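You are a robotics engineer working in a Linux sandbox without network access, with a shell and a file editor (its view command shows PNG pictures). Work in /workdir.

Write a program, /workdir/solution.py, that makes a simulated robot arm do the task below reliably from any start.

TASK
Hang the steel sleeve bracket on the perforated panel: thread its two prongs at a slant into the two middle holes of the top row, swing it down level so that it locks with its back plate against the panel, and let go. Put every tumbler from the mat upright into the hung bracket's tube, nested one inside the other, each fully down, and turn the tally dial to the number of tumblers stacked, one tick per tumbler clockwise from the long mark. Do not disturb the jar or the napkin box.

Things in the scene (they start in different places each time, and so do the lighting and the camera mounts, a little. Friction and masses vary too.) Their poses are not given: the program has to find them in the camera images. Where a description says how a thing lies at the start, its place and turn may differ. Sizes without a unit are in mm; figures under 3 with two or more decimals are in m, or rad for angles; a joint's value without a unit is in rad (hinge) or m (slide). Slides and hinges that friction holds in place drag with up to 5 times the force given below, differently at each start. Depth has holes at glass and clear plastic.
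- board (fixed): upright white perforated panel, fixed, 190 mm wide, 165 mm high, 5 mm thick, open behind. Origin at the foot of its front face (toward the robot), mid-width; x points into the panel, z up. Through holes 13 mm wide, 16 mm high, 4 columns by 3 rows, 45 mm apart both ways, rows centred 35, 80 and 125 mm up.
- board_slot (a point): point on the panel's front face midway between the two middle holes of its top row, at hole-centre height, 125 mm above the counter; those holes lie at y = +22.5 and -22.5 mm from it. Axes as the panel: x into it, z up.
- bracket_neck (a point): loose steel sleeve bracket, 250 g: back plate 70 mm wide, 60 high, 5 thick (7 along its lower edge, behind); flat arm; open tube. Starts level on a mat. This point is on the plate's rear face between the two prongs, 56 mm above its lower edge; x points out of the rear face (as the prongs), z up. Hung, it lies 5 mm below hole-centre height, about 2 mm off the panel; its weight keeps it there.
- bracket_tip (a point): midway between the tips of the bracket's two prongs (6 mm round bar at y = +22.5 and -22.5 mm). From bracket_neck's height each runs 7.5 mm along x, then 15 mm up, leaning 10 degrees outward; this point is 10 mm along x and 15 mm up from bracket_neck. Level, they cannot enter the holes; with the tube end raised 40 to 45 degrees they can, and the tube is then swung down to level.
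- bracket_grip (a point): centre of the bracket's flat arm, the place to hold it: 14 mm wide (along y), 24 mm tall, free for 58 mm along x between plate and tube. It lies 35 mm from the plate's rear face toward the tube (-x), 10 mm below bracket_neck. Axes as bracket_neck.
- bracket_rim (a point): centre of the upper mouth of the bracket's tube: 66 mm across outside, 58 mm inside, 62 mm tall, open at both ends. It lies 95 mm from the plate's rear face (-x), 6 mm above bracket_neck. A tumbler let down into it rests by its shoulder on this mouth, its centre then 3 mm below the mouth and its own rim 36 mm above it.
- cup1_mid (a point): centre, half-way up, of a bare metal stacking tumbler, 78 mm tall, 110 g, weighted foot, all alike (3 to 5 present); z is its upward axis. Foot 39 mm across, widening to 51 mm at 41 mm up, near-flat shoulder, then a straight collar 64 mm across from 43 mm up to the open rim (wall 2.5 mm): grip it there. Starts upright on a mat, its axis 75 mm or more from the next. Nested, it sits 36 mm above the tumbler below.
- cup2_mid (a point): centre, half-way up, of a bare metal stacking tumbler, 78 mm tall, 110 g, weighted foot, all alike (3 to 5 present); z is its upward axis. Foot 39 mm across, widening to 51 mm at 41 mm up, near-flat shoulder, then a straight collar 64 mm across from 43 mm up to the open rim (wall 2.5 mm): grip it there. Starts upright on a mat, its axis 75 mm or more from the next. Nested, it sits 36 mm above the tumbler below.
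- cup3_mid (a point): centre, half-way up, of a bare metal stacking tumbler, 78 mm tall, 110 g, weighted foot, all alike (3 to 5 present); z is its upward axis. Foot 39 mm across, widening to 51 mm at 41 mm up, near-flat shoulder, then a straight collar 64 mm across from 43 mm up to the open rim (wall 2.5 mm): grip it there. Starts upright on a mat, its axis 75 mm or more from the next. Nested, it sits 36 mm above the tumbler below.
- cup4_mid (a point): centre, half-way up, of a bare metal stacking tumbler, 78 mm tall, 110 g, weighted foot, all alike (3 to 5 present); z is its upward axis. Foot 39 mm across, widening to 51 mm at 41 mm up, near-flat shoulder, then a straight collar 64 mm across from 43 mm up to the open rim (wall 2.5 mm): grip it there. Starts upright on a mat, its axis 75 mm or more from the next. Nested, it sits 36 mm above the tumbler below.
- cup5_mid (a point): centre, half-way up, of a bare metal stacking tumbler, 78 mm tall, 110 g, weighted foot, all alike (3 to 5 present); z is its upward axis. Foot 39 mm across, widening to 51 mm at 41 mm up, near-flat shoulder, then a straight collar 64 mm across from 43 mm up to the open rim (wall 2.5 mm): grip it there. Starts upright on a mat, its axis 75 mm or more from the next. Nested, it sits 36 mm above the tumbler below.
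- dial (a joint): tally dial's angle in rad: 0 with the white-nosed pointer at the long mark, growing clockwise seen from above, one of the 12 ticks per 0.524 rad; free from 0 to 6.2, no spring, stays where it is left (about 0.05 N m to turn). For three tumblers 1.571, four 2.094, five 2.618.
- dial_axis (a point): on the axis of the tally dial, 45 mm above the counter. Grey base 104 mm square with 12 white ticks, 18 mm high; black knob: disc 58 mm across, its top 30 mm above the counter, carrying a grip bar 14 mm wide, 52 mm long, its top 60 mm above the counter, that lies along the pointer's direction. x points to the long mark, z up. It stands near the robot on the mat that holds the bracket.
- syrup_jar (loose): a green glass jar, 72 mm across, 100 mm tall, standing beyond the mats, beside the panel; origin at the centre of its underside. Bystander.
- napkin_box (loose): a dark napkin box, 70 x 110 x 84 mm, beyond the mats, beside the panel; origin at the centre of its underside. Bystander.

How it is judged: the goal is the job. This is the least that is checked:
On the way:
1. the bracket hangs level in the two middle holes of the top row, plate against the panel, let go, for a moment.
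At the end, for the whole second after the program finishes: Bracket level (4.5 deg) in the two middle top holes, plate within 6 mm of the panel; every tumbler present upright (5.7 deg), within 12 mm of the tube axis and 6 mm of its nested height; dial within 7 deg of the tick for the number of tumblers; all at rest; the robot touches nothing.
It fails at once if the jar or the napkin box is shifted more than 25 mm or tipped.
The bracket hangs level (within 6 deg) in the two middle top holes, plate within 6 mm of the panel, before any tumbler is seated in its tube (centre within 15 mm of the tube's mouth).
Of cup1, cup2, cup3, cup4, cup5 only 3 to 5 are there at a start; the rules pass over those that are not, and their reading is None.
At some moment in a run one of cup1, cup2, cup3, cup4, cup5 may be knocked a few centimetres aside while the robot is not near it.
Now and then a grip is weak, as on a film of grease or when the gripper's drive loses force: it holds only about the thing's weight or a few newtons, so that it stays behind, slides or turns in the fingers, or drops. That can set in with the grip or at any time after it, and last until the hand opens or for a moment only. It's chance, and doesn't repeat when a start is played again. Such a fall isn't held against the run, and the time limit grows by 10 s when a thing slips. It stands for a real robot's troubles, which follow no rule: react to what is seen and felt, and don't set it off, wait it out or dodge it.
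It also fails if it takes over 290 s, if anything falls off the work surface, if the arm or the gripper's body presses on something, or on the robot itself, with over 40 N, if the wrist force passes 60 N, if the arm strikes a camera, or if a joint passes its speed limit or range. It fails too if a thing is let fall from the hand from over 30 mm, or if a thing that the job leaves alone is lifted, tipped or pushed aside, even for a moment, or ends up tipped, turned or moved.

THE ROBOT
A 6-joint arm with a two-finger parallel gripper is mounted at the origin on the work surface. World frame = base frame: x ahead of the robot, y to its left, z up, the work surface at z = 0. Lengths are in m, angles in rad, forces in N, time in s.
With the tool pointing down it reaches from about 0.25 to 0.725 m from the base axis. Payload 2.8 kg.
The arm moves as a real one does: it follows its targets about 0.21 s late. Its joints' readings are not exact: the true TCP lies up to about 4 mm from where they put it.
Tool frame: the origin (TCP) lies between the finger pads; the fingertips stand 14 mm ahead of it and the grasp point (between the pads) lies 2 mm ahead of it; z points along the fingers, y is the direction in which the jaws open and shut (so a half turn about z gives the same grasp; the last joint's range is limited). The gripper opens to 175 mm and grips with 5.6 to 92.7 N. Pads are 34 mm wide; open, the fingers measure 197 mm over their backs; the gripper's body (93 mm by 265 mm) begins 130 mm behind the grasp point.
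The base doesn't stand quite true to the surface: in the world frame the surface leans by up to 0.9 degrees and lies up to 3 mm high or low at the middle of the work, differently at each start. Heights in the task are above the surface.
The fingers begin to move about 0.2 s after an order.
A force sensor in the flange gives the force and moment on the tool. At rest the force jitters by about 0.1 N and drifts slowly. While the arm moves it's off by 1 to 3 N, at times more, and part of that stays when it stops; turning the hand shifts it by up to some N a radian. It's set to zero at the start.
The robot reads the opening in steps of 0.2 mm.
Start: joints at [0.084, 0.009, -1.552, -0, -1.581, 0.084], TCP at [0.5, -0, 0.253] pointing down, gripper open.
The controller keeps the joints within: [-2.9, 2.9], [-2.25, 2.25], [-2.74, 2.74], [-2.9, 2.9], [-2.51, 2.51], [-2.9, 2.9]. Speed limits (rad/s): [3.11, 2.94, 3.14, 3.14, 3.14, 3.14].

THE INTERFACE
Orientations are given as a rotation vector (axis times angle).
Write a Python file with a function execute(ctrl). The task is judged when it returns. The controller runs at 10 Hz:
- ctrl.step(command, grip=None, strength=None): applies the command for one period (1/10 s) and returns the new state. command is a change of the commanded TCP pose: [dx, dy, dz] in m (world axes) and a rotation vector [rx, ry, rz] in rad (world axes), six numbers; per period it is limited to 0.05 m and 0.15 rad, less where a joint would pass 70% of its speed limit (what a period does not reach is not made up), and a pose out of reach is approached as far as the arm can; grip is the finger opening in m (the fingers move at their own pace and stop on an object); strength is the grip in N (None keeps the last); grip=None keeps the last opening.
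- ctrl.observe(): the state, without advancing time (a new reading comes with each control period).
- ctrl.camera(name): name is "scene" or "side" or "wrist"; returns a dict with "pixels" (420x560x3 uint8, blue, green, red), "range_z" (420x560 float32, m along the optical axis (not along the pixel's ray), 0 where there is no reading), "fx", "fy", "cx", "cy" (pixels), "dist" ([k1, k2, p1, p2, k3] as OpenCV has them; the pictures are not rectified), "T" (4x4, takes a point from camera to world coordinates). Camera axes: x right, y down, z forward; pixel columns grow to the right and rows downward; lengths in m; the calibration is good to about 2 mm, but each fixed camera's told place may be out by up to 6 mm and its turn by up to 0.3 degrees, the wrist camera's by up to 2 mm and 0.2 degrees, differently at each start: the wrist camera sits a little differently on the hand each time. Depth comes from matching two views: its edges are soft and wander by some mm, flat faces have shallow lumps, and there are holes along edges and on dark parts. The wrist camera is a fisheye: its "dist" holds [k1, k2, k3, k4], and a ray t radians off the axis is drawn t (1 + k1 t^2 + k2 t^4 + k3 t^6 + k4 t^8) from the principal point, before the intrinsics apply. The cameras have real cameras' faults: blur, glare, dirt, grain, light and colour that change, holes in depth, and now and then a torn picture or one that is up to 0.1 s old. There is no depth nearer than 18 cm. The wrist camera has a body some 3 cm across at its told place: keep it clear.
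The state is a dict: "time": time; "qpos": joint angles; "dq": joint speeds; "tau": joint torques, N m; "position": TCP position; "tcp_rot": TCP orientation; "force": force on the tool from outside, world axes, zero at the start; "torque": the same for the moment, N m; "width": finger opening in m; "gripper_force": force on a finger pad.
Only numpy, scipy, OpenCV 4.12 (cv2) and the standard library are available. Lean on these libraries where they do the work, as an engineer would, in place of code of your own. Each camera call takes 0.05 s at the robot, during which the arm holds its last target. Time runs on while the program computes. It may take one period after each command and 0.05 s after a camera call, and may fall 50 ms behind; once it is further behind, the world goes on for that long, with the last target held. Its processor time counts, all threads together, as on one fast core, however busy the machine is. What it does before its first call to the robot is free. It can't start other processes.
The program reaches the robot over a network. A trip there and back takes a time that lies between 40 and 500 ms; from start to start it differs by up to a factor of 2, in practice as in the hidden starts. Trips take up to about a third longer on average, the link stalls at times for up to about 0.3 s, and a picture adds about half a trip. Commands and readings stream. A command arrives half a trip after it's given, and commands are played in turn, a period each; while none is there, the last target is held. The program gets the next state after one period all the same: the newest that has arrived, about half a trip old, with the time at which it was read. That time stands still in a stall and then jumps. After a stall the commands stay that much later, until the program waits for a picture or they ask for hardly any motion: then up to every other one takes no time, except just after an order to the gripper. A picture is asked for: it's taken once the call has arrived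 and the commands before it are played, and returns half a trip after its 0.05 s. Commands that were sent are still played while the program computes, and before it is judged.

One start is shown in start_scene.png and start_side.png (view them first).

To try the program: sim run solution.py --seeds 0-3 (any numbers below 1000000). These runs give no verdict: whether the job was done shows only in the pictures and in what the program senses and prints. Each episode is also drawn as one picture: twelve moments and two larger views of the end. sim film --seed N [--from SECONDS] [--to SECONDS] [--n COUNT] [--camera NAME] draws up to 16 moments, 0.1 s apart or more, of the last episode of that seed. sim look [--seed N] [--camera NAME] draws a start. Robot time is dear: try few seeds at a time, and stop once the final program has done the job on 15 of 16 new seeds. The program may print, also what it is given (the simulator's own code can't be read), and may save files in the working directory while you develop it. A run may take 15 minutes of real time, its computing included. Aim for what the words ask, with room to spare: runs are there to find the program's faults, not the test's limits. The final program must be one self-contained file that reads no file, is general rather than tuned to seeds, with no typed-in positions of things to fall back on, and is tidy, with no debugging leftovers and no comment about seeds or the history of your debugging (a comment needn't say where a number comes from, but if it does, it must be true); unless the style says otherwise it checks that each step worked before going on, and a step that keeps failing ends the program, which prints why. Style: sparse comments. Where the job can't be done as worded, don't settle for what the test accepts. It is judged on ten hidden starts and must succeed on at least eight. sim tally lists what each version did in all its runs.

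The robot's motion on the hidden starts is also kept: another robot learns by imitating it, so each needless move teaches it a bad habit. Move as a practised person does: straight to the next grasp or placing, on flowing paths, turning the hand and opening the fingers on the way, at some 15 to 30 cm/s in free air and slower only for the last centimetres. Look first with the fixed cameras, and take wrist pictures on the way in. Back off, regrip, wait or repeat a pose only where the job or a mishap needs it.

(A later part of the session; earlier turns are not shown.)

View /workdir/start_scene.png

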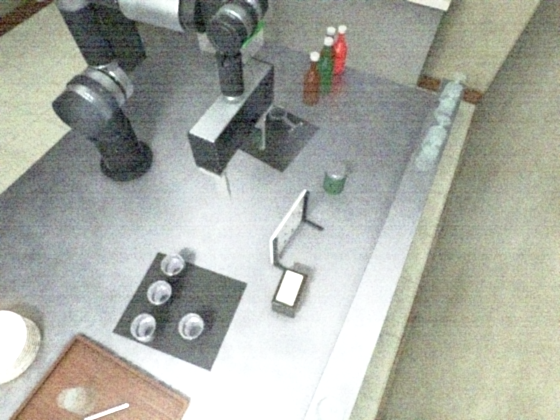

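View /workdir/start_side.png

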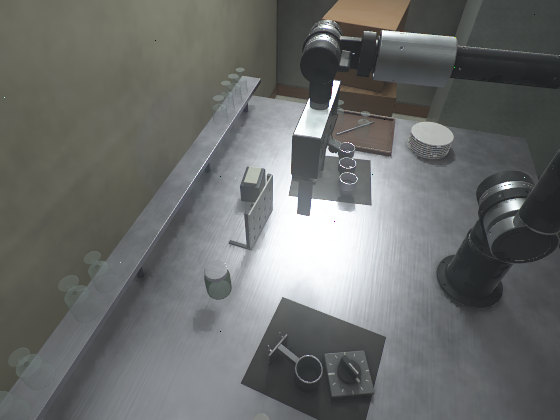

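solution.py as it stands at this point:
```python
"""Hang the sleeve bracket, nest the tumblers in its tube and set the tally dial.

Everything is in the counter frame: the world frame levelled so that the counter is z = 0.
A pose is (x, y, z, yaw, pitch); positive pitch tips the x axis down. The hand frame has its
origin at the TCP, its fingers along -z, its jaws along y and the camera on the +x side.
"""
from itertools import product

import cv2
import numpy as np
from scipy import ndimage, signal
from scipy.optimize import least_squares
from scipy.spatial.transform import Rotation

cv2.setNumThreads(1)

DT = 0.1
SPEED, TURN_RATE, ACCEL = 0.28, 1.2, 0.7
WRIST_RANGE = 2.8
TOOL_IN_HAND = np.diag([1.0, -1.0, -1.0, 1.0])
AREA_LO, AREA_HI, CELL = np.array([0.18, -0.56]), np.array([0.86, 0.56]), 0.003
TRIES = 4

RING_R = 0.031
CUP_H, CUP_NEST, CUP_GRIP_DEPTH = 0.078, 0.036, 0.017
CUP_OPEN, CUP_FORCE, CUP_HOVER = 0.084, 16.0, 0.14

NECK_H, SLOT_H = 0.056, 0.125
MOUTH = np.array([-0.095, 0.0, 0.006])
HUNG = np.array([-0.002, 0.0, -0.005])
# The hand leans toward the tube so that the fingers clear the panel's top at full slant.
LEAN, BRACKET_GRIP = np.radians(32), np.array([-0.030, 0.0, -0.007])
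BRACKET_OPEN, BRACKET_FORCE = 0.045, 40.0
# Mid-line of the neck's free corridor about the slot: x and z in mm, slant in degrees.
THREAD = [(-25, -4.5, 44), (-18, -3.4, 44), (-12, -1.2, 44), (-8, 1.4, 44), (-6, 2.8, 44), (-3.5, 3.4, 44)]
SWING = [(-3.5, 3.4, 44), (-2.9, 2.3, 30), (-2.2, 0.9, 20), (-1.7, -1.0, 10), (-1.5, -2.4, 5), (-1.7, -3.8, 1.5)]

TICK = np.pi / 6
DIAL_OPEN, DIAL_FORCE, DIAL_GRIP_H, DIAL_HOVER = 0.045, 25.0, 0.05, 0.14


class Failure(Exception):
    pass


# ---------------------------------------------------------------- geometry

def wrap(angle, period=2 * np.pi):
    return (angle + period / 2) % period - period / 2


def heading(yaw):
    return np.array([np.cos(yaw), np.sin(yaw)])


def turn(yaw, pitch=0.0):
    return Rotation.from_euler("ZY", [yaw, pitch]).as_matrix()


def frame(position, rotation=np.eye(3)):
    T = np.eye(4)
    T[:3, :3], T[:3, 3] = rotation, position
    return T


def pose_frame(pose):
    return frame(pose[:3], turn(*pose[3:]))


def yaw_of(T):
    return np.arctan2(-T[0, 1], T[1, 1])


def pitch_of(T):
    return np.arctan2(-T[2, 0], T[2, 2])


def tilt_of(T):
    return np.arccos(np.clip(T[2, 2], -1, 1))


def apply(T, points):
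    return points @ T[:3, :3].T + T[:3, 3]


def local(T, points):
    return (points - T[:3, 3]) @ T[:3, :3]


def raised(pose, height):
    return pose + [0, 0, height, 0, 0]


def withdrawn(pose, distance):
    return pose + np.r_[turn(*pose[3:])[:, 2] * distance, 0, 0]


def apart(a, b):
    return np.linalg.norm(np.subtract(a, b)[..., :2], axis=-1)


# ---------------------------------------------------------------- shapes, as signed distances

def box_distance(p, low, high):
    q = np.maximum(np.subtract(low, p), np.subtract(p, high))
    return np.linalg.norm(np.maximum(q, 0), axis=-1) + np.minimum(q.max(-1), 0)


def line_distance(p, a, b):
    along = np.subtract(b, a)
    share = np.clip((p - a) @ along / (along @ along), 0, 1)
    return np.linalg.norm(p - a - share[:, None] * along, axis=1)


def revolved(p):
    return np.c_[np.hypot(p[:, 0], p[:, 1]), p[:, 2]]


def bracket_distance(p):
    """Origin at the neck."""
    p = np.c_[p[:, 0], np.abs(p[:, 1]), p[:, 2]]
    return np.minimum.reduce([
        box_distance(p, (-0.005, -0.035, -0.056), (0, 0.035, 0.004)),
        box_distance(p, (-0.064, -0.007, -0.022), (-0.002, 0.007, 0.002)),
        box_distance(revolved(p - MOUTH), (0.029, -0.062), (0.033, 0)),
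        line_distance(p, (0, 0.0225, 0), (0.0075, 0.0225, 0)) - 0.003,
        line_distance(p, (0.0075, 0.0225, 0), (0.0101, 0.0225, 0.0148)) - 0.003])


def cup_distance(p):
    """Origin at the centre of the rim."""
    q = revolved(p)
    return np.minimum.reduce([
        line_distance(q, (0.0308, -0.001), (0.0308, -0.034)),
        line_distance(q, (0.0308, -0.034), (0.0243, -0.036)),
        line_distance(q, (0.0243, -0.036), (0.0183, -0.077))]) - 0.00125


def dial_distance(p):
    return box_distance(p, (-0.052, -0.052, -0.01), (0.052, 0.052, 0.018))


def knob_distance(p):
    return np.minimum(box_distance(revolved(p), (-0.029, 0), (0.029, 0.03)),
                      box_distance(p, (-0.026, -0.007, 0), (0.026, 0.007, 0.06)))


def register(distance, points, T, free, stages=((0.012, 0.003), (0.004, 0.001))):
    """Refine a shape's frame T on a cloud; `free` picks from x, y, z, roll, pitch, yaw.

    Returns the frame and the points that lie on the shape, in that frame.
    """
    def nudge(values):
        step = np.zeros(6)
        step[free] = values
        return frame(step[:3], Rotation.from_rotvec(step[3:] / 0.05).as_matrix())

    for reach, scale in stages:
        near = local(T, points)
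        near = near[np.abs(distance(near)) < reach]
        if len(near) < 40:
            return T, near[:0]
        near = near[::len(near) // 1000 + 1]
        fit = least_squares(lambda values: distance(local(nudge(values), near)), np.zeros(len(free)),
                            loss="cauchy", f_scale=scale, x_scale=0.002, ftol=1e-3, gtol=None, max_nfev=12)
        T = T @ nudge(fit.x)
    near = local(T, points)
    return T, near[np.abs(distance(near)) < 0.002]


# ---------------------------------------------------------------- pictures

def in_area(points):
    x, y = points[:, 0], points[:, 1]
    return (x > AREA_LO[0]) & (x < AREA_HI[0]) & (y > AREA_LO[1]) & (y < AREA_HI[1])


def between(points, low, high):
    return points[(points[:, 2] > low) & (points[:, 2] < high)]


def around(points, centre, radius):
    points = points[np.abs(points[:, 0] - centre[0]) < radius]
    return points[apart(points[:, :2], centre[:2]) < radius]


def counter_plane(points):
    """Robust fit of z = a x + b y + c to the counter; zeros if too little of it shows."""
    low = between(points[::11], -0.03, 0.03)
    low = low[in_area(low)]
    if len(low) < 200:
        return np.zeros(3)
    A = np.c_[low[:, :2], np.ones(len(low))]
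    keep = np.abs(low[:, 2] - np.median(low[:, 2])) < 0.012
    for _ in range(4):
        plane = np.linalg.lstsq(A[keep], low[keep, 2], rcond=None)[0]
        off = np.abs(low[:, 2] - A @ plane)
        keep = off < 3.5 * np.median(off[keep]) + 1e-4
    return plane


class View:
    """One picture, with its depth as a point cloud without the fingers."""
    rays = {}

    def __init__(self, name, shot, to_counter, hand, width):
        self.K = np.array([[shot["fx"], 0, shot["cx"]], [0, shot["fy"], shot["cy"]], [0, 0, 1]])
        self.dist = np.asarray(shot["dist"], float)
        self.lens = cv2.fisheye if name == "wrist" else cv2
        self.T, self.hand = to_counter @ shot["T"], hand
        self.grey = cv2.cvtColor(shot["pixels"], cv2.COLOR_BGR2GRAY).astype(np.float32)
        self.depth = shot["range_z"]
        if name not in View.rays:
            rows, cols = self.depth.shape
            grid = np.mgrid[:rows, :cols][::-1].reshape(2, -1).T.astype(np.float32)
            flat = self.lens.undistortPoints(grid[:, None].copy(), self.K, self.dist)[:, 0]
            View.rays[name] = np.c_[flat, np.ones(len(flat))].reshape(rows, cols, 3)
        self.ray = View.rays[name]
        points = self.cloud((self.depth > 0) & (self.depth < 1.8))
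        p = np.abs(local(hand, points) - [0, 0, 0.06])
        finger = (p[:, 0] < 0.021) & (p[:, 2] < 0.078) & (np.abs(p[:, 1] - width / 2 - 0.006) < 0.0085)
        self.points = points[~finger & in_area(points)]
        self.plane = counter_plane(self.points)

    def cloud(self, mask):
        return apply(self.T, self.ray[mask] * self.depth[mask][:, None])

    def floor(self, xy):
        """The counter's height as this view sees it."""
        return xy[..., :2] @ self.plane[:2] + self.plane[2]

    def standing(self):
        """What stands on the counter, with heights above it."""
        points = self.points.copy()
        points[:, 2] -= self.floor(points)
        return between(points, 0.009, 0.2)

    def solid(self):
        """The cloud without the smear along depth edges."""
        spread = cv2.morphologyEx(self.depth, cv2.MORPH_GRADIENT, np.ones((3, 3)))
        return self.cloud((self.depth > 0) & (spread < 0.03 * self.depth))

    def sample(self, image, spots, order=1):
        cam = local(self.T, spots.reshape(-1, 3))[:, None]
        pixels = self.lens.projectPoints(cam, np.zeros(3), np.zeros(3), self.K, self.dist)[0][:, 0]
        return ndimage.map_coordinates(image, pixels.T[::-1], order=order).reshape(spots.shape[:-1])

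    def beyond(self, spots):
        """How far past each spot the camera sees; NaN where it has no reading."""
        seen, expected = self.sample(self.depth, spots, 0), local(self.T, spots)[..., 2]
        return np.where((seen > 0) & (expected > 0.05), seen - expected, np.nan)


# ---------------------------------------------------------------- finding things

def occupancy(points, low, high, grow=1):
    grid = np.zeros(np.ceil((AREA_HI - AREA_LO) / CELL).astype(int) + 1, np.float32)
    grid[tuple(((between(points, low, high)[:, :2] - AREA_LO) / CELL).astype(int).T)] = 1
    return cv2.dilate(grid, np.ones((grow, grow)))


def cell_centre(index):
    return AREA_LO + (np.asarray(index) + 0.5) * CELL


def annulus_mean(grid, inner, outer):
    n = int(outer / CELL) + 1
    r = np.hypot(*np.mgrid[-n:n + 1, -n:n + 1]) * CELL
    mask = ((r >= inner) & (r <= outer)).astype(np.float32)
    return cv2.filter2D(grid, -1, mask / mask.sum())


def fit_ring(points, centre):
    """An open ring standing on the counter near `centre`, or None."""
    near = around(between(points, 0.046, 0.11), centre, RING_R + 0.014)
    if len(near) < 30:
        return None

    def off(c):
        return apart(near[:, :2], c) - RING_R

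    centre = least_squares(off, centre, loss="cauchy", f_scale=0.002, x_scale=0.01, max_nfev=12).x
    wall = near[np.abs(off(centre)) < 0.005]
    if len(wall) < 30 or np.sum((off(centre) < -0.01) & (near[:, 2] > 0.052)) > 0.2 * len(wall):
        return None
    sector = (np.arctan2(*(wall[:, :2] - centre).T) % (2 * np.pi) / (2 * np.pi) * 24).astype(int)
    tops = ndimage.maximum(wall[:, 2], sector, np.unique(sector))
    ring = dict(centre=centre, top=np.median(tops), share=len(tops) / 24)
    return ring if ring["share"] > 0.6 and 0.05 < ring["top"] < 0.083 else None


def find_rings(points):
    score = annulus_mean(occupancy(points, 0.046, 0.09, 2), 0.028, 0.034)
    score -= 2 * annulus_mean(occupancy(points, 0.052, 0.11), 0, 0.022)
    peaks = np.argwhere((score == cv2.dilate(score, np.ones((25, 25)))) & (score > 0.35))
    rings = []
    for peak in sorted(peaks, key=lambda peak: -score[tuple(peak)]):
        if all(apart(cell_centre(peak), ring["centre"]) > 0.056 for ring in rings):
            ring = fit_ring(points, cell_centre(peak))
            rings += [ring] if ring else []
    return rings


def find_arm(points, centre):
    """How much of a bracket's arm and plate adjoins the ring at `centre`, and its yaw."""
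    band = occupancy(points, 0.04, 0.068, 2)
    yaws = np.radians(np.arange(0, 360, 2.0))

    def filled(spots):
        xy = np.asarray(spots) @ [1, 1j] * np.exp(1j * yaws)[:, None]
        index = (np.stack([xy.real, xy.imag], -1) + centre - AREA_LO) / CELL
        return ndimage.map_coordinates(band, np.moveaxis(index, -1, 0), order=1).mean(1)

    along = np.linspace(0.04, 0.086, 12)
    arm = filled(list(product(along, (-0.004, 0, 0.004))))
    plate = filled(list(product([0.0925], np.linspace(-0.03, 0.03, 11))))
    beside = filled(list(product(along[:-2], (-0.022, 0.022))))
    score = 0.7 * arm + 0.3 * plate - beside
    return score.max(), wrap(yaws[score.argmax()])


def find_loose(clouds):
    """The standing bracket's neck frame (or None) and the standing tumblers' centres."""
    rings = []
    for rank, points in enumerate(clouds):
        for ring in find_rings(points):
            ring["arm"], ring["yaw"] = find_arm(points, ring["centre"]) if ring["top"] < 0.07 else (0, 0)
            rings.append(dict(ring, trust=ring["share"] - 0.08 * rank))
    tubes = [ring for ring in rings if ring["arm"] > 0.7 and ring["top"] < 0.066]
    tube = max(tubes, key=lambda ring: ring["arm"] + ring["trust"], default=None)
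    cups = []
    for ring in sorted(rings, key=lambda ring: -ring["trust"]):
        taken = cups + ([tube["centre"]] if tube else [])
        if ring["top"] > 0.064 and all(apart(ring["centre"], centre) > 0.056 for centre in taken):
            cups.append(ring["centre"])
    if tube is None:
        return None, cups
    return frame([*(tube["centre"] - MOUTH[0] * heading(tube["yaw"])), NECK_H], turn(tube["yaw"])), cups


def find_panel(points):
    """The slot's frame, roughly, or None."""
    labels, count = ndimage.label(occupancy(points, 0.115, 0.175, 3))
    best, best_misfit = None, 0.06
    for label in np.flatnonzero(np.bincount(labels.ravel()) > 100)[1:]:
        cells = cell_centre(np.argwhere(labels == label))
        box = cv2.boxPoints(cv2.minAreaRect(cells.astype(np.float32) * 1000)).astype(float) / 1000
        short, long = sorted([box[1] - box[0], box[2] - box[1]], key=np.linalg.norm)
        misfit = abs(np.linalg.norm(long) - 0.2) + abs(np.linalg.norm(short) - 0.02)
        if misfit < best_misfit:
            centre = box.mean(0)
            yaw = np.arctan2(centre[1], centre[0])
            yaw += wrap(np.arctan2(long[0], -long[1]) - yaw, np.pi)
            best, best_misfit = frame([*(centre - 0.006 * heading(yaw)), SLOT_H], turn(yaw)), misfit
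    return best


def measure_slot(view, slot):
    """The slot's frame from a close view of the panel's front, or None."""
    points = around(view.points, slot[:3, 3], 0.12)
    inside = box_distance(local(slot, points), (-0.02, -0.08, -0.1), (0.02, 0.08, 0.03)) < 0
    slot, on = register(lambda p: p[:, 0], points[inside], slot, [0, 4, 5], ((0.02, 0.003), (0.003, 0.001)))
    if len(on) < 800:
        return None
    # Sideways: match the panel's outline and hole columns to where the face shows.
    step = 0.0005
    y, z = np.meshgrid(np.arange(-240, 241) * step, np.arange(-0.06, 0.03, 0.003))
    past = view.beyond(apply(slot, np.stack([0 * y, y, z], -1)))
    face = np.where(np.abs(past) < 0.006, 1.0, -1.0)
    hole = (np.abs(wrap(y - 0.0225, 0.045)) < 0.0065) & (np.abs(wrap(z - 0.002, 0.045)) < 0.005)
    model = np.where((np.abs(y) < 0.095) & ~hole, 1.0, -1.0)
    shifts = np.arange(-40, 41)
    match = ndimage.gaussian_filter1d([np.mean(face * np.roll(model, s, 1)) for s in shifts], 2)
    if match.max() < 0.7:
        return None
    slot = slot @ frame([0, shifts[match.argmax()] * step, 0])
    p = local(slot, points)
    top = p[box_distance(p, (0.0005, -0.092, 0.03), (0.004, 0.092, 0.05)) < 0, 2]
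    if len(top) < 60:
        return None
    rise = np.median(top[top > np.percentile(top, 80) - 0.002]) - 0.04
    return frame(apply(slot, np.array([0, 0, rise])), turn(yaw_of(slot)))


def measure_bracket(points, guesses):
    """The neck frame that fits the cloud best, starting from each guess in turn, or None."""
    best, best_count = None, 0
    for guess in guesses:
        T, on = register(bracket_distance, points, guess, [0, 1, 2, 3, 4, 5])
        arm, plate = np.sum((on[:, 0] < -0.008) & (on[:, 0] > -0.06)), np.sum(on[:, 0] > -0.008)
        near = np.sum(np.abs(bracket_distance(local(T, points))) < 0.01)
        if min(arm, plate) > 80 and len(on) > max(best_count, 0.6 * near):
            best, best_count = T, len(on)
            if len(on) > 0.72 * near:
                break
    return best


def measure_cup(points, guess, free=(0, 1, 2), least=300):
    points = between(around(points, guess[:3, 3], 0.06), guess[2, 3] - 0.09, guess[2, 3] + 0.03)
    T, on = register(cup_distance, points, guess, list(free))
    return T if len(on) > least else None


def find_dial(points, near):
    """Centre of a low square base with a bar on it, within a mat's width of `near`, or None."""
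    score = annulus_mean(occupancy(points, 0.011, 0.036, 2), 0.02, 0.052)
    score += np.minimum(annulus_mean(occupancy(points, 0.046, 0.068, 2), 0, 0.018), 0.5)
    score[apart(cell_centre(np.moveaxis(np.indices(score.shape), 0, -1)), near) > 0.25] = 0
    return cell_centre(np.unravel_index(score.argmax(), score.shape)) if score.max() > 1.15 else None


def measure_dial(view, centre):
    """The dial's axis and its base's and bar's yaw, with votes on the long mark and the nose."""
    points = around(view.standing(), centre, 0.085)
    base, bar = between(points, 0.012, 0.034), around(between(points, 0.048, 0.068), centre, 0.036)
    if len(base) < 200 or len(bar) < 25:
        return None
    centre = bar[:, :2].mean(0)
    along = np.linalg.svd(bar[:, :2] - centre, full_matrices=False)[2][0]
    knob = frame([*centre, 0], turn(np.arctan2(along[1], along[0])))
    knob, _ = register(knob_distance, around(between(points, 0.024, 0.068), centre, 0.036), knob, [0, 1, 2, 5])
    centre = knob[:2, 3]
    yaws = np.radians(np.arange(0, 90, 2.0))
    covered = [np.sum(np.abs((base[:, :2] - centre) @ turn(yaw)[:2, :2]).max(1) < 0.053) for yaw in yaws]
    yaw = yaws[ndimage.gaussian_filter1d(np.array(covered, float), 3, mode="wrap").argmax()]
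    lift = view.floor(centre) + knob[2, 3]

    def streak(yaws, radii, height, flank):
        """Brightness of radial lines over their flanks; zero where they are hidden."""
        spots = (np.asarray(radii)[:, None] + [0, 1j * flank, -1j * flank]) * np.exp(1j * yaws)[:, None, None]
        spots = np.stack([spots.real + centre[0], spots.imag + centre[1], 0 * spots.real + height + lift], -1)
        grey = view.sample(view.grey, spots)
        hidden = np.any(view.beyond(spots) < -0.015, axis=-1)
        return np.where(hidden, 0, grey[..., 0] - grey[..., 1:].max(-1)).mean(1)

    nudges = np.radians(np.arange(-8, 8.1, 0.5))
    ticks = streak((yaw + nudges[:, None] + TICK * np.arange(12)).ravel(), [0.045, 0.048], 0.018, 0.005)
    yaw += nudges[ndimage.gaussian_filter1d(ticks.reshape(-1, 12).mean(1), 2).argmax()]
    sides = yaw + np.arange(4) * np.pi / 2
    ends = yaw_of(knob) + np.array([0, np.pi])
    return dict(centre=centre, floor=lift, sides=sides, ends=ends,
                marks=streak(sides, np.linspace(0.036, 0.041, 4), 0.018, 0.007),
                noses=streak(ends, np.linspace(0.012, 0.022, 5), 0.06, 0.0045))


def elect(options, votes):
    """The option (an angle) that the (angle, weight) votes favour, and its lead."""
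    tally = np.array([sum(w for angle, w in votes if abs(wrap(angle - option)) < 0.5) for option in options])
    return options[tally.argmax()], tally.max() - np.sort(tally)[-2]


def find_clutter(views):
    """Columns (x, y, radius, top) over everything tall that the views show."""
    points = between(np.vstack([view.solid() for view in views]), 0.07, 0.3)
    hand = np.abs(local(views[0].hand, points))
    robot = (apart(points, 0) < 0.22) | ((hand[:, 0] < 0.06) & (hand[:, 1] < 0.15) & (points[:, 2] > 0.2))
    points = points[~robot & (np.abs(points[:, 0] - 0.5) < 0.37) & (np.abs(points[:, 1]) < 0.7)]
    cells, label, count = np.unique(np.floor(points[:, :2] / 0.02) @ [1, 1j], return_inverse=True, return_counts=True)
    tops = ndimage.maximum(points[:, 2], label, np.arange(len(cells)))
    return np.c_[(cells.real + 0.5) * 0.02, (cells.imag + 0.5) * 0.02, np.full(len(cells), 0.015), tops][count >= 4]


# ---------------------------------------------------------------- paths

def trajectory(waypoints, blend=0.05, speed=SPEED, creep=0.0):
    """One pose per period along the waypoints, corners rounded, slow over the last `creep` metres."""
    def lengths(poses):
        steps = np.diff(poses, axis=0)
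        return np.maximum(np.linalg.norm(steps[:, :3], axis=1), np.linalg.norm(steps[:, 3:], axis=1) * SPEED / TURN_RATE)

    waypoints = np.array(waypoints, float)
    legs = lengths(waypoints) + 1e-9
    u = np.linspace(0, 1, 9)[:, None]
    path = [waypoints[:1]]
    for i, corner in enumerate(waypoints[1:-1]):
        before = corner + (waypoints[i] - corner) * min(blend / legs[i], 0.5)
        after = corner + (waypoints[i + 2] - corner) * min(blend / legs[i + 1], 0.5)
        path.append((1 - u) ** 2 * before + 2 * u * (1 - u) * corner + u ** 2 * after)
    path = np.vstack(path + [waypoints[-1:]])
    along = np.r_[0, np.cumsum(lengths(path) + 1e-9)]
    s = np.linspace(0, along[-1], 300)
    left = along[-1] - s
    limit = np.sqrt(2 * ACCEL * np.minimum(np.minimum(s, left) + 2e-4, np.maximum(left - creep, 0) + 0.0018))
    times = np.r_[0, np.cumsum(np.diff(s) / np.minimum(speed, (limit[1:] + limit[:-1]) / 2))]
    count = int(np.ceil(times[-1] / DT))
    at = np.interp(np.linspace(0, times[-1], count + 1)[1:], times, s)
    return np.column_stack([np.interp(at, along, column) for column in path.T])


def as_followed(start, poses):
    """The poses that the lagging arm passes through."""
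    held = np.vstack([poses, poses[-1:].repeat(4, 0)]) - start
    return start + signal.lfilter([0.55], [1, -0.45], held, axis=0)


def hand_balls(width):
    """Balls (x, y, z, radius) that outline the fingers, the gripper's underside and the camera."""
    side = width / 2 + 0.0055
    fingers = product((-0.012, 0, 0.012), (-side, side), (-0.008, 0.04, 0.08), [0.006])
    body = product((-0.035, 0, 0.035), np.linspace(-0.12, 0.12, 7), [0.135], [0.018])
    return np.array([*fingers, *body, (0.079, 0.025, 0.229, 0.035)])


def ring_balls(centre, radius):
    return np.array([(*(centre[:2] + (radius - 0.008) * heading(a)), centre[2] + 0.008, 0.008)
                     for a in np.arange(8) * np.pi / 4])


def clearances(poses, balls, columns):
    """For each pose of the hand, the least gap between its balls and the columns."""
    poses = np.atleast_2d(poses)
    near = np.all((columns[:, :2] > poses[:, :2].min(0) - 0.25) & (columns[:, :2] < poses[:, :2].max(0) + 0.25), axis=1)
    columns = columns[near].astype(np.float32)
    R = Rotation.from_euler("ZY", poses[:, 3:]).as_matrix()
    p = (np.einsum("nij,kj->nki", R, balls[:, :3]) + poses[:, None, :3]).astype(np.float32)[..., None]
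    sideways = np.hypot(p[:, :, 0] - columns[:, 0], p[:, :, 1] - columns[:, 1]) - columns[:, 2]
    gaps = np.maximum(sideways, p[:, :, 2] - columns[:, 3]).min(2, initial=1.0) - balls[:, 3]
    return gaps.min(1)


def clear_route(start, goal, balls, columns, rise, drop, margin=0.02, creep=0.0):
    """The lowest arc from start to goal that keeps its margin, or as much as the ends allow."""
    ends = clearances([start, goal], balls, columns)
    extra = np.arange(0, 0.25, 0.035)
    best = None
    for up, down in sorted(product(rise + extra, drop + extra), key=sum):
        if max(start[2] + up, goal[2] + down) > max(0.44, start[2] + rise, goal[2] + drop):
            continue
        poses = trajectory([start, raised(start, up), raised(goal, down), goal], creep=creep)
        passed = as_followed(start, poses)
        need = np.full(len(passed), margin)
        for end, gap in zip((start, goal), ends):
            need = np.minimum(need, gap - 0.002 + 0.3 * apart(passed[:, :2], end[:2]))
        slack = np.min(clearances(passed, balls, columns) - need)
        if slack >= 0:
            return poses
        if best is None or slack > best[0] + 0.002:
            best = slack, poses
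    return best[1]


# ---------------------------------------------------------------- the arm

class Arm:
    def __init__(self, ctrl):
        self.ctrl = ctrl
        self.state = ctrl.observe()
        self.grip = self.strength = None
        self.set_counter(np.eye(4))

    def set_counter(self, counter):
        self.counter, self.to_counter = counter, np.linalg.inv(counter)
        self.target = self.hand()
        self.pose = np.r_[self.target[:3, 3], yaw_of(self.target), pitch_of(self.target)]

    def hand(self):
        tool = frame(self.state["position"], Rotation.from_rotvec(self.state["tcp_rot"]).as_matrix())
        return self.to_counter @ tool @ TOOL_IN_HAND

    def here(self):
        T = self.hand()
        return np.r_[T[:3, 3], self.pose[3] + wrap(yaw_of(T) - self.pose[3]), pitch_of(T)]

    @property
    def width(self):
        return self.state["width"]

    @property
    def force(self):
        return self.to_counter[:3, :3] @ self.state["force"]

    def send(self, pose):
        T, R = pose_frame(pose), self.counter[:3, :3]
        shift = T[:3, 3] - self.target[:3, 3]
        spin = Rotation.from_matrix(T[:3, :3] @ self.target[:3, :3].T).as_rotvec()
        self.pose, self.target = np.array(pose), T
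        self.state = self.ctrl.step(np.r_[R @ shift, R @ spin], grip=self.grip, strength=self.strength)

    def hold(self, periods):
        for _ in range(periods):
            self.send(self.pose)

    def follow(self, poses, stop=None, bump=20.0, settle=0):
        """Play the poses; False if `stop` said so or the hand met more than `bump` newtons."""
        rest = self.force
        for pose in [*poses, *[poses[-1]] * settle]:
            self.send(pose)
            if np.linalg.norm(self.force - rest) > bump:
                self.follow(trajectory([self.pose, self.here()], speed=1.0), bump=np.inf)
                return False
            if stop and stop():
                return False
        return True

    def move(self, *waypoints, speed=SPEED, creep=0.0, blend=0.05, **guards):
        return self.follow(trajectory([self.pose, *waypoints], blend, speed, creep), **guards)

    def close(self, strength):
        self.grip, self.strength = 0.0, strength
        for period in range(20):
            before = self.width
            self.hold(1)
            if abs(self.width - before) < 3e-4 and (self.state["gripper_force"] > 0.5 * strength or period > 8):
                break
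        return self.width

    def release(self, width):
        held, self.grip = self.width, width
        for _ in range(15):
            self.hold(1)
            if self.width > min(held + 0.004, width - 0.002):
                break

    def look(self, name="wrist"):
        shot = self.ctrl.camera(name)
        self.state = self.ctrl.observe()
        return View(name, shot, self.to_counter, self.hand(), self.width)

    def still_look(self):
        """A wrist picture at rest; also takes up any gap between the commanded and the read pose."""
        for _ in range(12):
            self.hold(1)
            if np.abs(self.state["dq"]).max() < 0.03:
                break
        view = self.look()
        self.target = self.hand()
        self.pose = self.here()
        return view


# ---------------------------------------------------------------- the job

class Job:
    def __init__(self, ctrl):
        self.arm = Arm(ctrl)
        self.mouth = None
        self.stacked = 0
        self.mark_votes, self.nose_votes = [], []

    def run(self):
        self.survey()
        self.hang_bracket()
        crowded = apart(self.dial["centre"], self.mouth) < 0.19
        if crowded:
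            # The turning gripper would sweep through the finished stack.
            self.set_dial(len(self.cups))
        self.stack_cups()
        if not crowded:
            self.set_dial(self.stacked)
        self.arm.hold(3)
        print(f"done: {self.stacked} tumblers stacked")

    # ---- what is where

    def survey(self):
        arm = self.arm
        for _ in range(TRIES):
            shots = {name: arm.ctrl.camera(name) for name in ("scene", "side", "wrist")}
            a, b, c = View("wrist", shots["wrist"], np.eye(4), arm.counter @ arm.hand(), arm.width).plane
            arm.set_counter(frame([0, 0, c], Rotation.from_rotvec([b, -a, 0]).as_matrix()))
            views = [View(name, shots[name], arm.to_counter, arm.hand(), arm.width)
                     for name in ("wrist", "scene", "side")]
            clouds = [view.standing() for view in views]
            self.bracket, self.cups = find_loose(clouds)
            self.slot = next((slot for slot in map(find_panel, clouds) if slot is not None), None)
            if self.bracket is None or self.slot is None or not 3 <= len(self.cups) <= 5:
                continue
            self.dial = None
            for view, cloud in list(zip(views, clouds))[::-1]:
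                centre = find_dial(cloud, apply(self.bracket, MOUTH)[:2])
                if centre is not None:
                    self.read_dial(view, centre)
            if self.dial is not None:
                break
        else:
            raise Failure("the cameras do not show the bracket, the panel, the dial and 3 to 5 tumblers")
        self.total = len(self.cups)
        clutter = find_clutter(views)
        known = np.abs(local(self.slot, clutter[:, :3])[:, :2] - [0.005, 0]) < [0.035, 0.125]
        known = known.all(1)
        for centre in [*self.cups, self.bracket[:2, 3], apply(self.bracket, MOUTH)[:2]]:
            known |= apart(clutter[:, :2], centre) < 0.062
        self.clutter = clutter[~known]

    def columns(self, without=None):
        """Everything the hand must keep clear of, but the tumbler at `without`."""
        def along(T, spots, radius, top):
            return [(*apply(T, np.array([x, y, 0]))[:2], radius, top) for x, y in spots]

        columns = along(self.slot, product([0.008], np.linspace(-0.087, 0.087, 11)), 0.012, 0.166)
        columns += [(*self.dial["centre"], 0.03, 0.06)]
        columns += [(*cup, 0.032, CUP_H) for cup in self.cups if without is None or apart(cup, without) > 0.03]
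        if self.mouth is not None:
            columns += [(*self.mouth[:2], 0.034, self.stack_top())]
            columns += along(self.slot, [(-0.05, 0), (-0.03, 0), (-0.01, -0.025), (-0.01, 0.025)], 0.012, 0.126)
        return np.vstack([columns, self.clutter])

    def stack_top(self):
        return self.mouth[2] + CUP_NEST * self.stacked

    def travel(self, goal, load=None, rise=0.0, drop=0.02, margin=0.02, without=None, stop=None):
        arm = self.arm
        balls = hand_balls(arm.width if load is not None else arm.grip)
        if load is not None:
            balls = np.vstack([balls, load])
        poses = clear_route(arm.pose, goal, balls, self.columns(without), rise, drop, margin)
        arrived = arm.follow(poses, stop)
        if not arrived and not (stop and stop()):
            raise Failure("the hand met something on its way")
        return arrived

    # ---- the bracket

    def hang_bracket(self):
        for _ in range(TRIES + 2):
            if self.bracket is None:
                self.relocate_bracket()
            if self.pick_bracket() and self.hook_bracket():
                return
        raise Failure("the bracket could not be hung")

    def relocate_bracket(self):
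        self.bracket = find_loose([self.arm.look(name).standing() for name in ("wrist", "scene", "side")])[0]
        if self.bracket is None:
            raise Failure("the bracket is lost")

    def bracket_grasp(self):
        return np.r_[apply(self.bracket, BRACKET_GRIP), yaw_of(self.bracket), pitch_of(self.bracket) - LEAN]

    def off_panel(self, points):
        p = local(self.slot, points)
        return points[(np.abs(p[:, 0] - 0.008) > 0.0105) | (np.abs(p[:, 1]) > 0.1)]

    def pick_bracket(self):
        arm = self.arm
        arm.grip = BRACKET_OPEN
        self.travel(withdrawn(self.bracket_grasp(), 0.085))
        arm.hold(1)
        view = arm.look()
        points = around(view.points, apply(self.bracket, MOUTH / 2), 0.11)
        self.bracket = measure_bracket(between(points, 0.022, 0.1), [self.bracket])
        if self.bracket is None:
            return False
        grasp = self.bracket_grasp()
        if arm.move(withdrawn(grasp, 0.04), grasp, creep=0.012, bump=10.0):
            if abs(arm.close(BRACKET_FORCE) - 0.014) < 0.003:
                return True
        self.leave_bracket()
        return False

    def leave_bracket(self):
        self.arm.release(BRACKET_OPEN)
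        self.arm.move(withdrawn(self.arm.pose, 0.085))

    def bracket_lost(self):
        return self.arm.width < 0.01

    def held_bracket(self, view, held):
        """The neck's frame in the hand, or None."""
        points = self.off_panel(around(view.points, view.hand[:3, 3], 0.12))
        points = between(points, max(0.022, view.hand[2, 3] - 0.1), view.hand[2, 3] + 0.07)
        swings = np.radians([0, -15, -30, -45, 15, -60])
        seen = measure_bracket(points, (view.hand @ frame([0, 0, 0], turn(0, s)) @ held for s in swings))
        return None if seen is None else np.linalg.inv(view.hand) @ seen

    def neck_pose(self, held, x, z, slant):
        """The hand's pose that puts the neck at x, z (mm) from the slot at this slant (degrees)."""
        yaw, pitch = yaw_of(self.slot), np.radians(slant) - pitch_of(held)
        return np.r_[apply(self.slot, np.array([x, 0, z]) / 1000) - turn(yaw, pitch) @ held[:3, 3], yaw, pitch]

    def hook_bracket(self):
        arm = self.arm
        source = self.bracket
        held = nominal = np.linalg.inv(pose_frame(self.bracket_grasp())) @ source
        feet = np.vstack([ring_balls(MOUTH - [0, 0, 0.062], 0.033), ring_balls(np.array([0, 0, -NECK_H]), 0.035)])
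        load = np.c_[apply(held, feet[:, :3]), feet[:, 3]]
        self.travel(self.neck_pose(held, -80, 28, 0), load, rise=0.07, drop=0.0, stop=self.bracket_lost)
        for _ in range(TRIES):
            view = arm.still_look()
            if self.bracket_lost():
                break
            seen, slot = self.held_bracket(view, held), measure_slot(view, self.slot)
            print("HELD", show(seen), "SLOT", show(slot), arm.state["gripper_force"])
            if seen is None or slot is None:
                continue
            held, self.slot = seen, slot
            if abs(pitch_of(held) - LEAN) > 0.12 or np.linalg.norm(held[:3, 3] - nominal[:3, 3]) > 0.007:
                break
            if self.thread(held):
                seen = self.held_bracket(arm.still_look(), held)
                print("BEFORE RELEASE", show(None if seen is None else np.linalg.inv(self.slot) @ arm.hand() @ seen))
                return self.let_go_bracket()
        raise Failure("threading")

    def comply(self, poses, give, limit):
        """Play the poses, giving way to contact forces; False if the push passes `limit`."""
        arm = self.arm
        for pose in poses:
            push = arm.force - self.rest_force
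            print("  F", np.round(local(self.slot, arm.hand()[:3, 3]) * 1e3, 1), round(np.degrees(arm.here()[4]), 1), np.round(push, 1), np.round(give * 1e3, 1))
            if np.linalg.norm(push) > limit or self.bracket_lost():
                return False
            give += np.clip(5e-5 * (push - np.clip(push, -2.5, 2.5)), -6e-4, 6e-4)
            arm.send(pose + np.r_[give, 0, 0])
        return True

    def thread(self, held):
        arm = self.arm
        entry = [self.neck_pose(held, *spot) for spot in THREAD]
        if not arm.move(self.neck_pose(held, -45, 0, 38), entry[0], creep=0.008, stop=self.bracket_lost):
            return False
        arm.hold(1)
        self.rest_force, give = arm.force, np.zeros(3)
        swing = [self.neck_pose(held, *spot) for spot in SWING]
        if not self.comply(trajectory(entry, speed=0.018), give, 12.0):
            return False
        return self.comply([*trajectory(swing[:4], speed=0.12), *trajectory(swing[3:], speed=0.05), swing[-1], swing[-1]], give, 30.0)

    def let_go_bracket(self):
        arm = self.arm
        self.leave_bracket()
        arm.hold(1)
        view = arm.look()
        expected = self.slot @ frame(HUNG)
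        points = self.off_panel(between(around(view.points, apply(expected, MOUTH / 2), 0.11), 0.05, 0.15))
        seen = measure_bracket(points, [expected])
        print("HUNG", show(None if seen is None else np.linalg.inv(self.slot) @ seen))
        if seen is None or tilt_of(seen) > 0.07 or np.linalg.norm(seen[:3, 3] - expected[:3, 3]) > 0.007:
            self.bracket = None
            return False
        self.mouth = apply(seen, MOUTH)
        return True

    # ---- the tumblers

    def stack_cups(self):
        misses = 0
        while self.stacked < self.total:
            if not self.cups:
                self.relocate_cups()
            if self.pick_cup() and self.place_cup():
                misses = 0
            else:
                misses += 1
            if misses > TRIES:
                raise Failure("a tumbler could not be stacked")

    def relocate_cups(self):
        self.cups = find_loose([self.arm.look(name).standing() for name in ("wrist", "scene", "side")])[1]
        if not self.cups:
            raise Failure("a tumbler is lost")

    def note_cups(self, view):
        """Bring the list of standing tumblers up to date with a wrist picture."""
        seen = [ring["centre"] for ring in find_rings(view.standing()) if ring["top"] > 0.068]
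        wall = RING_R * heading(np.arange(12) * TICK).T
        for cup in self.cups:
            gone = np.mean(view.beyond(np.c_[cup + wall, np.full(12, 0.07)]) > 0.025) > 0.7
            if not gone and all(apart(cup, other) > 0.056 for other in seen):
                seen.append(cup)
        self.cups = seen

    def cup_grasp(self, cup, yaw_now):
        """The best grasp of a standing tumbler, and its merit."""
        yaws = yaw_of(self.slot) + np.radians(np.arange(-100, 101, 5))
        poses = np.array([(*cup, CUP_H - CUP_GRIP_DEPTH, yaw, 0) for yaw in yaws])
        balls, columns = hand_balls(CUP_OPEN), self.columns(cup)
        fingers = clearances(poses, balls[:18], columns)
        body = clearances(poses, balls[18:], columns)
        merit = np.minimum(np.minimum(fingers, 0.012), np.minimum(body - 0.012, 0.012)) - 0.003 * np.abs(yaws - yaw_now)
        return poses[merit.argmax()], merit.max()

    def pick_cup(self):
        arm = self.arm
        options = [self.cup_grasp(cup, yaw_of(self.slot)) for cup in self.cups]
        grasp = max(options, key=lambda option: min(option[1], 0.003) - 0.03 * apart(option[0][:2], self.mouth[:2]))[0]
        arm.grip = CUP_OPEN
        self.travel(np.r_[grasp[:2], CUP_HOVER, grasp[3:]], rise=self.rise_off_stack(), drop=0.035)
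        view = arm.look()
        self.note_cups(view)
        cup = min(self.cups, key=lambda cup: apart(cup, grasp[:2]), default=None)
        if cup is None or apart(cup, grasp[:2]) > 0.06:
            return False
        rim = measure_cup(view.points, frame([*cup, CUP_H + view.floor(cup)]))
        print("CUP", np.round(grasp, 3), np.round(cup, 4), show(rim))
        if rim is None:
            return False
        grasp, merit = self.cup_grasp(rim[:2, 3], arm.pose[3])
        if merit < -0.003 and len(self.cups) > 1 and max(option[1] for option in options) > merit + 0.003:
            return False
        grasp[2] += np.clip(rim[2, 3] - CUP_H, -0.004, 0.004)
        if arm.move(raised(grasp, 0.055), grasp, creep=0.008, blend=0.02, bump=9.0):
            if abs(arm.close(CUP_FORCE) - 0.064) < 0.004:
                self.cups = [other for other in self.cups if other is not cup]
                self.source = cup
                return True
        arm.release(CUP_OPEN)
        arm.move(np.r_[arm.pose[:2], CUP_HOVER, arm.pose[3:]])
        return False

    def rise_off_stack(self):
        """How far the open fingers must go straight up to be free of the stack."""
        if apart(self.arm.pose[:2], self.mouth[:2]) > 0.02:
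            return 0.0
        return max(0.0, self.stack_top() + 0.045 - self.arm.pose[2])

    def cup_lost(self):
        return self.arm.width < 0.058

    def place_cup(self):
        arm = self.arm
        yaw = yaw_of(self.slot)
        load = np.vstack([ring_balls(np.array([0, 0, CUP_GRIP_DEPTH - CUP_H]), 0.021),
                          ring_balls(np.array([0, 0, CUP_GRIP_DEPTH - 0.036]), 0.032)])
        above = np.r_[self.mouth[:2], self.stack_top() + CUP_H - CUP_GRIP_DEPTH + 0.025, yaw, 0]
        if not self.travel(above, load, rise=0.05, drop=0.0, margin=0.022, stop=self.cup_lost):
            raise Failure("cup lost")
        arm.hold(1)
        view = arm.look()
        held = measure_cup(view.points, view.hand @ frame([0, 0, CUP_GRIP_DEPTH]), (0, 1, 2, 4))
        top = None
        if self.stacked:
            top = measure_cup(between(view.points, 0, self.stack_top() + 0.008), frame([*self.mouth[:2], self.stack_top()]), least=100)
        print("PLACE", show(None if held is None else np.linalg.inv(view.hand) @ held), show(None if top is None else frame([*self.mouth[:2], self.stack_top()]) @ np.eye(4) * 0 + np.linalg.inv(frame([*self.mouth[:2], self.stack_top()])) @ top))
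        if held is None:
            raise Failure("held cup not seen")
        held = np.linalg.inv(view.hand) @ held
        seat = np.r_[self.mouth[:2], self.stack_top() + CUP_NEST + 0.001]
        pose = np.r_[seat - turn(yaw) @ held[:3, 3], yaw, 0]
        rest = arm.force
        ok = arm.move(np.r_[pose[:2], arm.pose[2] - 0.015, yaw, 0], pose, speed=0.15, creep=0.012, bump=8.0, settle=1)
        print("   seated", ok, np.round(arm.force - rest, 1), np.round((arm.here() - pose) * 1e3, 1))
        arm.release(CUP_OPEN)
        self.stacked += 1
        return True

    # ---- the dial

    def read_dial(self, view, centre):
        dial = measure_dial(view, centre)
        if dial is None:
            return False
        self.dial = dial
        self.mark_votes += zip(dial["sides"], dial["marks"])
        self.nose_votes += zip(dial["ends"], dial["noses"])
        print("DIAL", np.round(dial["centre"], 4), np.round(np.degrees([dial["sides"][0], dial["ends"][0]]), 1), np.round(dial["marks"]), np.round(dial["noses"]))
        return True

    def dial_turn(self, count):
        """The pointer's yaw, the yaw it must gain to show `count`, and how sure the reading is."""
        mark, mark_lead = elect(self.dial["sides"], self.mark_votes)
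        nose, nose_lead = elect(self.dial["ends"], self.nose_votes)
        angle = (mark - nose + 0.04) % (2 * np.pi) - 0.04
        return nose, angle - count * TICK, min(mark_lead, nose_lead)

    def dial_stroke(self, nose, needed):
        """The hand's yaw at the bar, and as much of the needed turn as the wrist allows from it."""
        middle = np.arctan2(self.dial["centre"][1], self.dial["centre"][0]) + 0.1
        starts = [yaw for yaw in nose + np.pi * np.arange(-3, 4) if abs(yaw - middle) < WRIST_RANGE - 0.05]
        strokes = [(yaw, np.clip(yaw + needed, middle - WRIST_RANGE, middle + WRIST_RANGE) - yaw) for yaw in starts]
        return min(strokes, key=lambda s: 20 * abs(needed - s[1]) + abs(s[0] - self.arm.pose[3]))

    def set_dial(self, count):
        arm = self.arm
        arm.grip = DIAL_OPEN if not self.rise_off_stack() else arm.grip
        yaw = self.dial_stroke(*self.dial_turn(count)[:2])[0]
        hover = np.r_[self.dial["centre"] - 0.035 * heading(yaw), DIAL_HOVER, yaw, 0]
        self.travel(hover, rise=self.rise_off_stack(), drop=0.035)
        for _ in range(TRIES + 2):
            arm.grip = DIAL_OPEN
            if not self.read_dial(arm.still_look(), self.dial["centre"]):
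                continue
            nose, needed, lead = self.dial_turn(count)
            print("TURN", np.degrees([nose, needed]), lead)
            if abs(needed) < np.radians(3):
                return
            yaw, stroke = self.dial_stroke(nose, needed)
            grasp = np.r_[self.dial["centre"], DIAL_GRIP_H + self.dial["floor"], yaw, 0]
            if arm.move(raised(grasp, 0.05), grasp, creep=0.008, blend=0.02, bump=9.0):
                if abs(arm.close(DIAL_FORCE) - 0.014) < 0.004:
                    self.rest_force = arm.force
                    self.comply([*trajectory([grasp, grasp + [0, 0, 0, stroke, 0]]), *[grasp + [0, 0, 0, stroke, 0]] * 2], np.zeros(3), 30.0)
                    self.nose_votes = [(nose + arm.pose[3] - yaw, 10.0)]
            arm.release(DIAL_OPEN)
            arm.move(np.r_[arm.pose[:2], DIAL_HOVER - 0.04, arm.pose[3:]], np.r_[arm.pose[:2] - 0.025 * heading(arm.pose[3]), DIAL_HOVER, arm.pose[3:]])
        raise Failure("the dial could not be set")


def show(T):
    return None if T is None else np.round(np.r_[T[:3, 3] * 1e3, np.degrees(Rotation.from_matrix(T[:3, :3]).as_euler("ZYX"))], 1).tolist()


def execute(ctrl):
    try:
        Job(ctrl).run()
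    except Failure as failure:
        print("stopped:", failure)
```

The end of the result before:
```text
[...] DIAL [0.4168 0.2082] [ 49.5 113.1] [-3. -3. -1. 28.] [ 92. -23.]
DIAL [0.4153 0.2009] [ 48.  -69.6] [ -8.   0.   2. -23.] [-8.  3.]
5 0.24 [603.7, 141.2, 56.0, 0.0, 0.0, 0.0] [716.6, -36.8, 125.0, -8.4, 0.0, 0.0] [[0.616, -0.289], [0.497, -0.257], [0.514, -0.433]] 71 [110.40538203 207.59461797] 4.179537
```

```bash
cd /workdir; sed -i 's/sum(w for angle, w in votes/sum(max(w, 0) for angle, w in votes/' solution.py; cat solution.py logw.py > dev.py; sim run dev.py --seeds 3
```

```text
seed 3: ran (13.97 s, 0.44 s of it while the program computed)
  peaks (forces smoothed over 0.04 s; joint_speed as a share of its limit): {'wrist_N': 4.25, 'joint_speed': 0.46}
  printed:
    DIAL [0.431  0.2637] [ 68.5 132.2] [  1. -11. -31.  84.] [147.  -3.]
    DIAL [0.4339 0.262 ] [ 70.  129.8] [ -0. -17. -15.  96.] [150. -10.]
    HELD [28.7, 1.0, -11.0, -0.1, 31.9, 0.0] SLOT [643.9, -37.9, 124.9, -5.7, 0.0, 0.0] 39.993905425071716
      F [-56.6  -2.   11.6] 9.9 [0. 0. 0.] [0. 0. 0.]
      F [-53.2  -2.   11.4] 11.0 [-1.3 -0.3  0.3] [0. 0. 0.]
      F [-51.5  -1.9  11.2] 11.7 [-1.6 -0.1 -0. ] [0. 0. 0.]
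      F [-50.4  -1.8  12.2] 11.9 [-1.1 -0.5 -0. ] [0. 0. 0.]
      F [-49.1  -1.7  13.1] 12.0 [-1.3 -0.3  0.3] [0. 0. 0.]
      F [-47.6  -1.7  13.5] 12.0 [-1.5 -0.6  0.7] [0. 0. 0.]
      F [-45.9  -1.7  13.5] 12.0 [-1.6 -0.5  0.5] [0. 0. 0.]
      F [-44.3  -1.7  13.6] 12.1 [-1.6 -0.6  0.7] [0. 0. 0.]
      F [-42.6  -1.7  13.9] 12.1 [-1.7 -0.1  1.2] [0. 0. 0.]
      F [-41.   -1.7  14.4] 12.1 [-1.6 -0.9  0.7] [0. 0. 0.]
      F [-39.2  -1.7  15.1] 12.1 [-1.7 -0.4 -0.1] [0. 0. 0.]
      F [-37.6  -1.7  15.9] 12.1 [-1.6 -0.6  0.3] [0. 0. 0.]
      F [-36.1  -1.7  16.7] 12.1 [-1.4 -1.   0.4] [0. 0. 0.]
      F [-34.6  -1.7  17.7] 12.1 [-1.5 -0.2 -0.2] [0. 0. 0.]
      F [-33.   -1.7  18.6] 12.1 [-1.4  0.2  0. ] [0. 0. 0.]
      F [-31.4  -1.7  19.3] 12.1 [-1.2  0.1  0.5] [0. 0. 0.]
      F [-30.9  -1.6  18.8] 11.9 [-2.1  0.3  0.9] [0. 0. 0.]
      F [-30.1  -1.6  16.1] 10.7 [-0.2 -0.6 -0. ] [0. 0. 0.]
      F [-30.8  -2.5  15.1] 8.6 [-0.3 -0.1  0.5] [0. 0. 0.]
      F [-31.2  -3.3  14.7] 6.0 [-0.7 -0.8  1.1] [0. 0. 0.]
      F [-31.7  -3.4  13.7] 3.2 [-1.2  0.1  1.3] [0. 0. 0.]
      F [-32.2  -3.4  12.2] 0.3 [-1.8 -0.8  1.1] [0. 0. 0.]
      F [-32.6  -3.4  10.6] -2.3 [-1.6 -0.1  1.5] [0. 0. 0.]
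      F [-33.   -3.5   8.6] -5.5 [-1.2 -0.4  2. ] [0. 0. 0.]
      F [-33.2  -3.5   6.6] -8.3 [-1.2 -0.3  1.7] [0. 0. 0.]
      F [-33.4  -3.7   4.6] -11.2 [-0.9 -0.6  1.5] [0. 0. 0.]
      F [-33.5  -3.8   2.7] -13.9 [-0.8 -0.1  1.4] [0. 0. 0.]
      F [-33.6  -3.9   0.4] -17.0 [-0.6 -0.6  2. ] [0. 0. 0.]
      F [-34.1  -3.8  -1.1] -19.3 [-0.4  0.2  0.1] [0. 0. 0.]
      F [-33.9  -3.8  -2. ] -20.9 [-0.  -0.1  0.4] [0. 0. 0.]
      F [-33.6  -3.8  -3.1] -22.2 [-0.4 -0.8  1.4] [0. 0. 0.]
      F [-33.3  -3.8  -4. ] -23.3 [-1.6 -0.9  1.1] [0. 0. 0.]
      F [-33.   -3.2  -4.9] -24.6 [-2.4 -0.4  0.9] [0. 0. 0.]
      F [-32.7  -2.6  -5.5] -25.8 [-1.7 -0.   1.5] [0. 0. 0.]
      F [-32.5  -2.2  -6.2] -27.0 [-1.3 -0.8  0.6] [0. 0. 0.]
      F [-32.4  -2.   -7.1] -28.1 [-0.7 -0.5  0.7] [0. 0. 0.]
    BEFORE RELEASE [-2.0, -1.3, -4.0, 0.0, 1.4, -0.0]
    HUNG [-1.9, -1.3, -4.8, -0.0, -0.2, 0.1]
    Traceback (most recent call last):
      File "/workdir/dev.py", line 1013, in execute
        try: _execute(L)
             ~~~~~~~~^^^
      File "/workdir/dev.py", line 996, in execute
        Job(ctrl).run()
        ~~~~~~~~~~~~~^^
      File "/workdir/dev.py", line 644, in run
        crowded = apart(self.dial["centre"], self.mouth) < 0.19
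                  ~~~~~^^^^^^^^^^^^^^^^^^^^^^^^^^^^^^^^^
      File "/workdir/dev.py", line 99, in apart
        return np.linalg.norm(np.subtract(a, b)[..., :2], axis=-1)
                              ~~~~~~~~~~~^^^^^^
    ValueError: operands could not be broadcast together with shapes (2,) (3,) 
    log 0.83788
seed 3 drawn, picture: /workdir/pics/film_9_3.png
1 run
```

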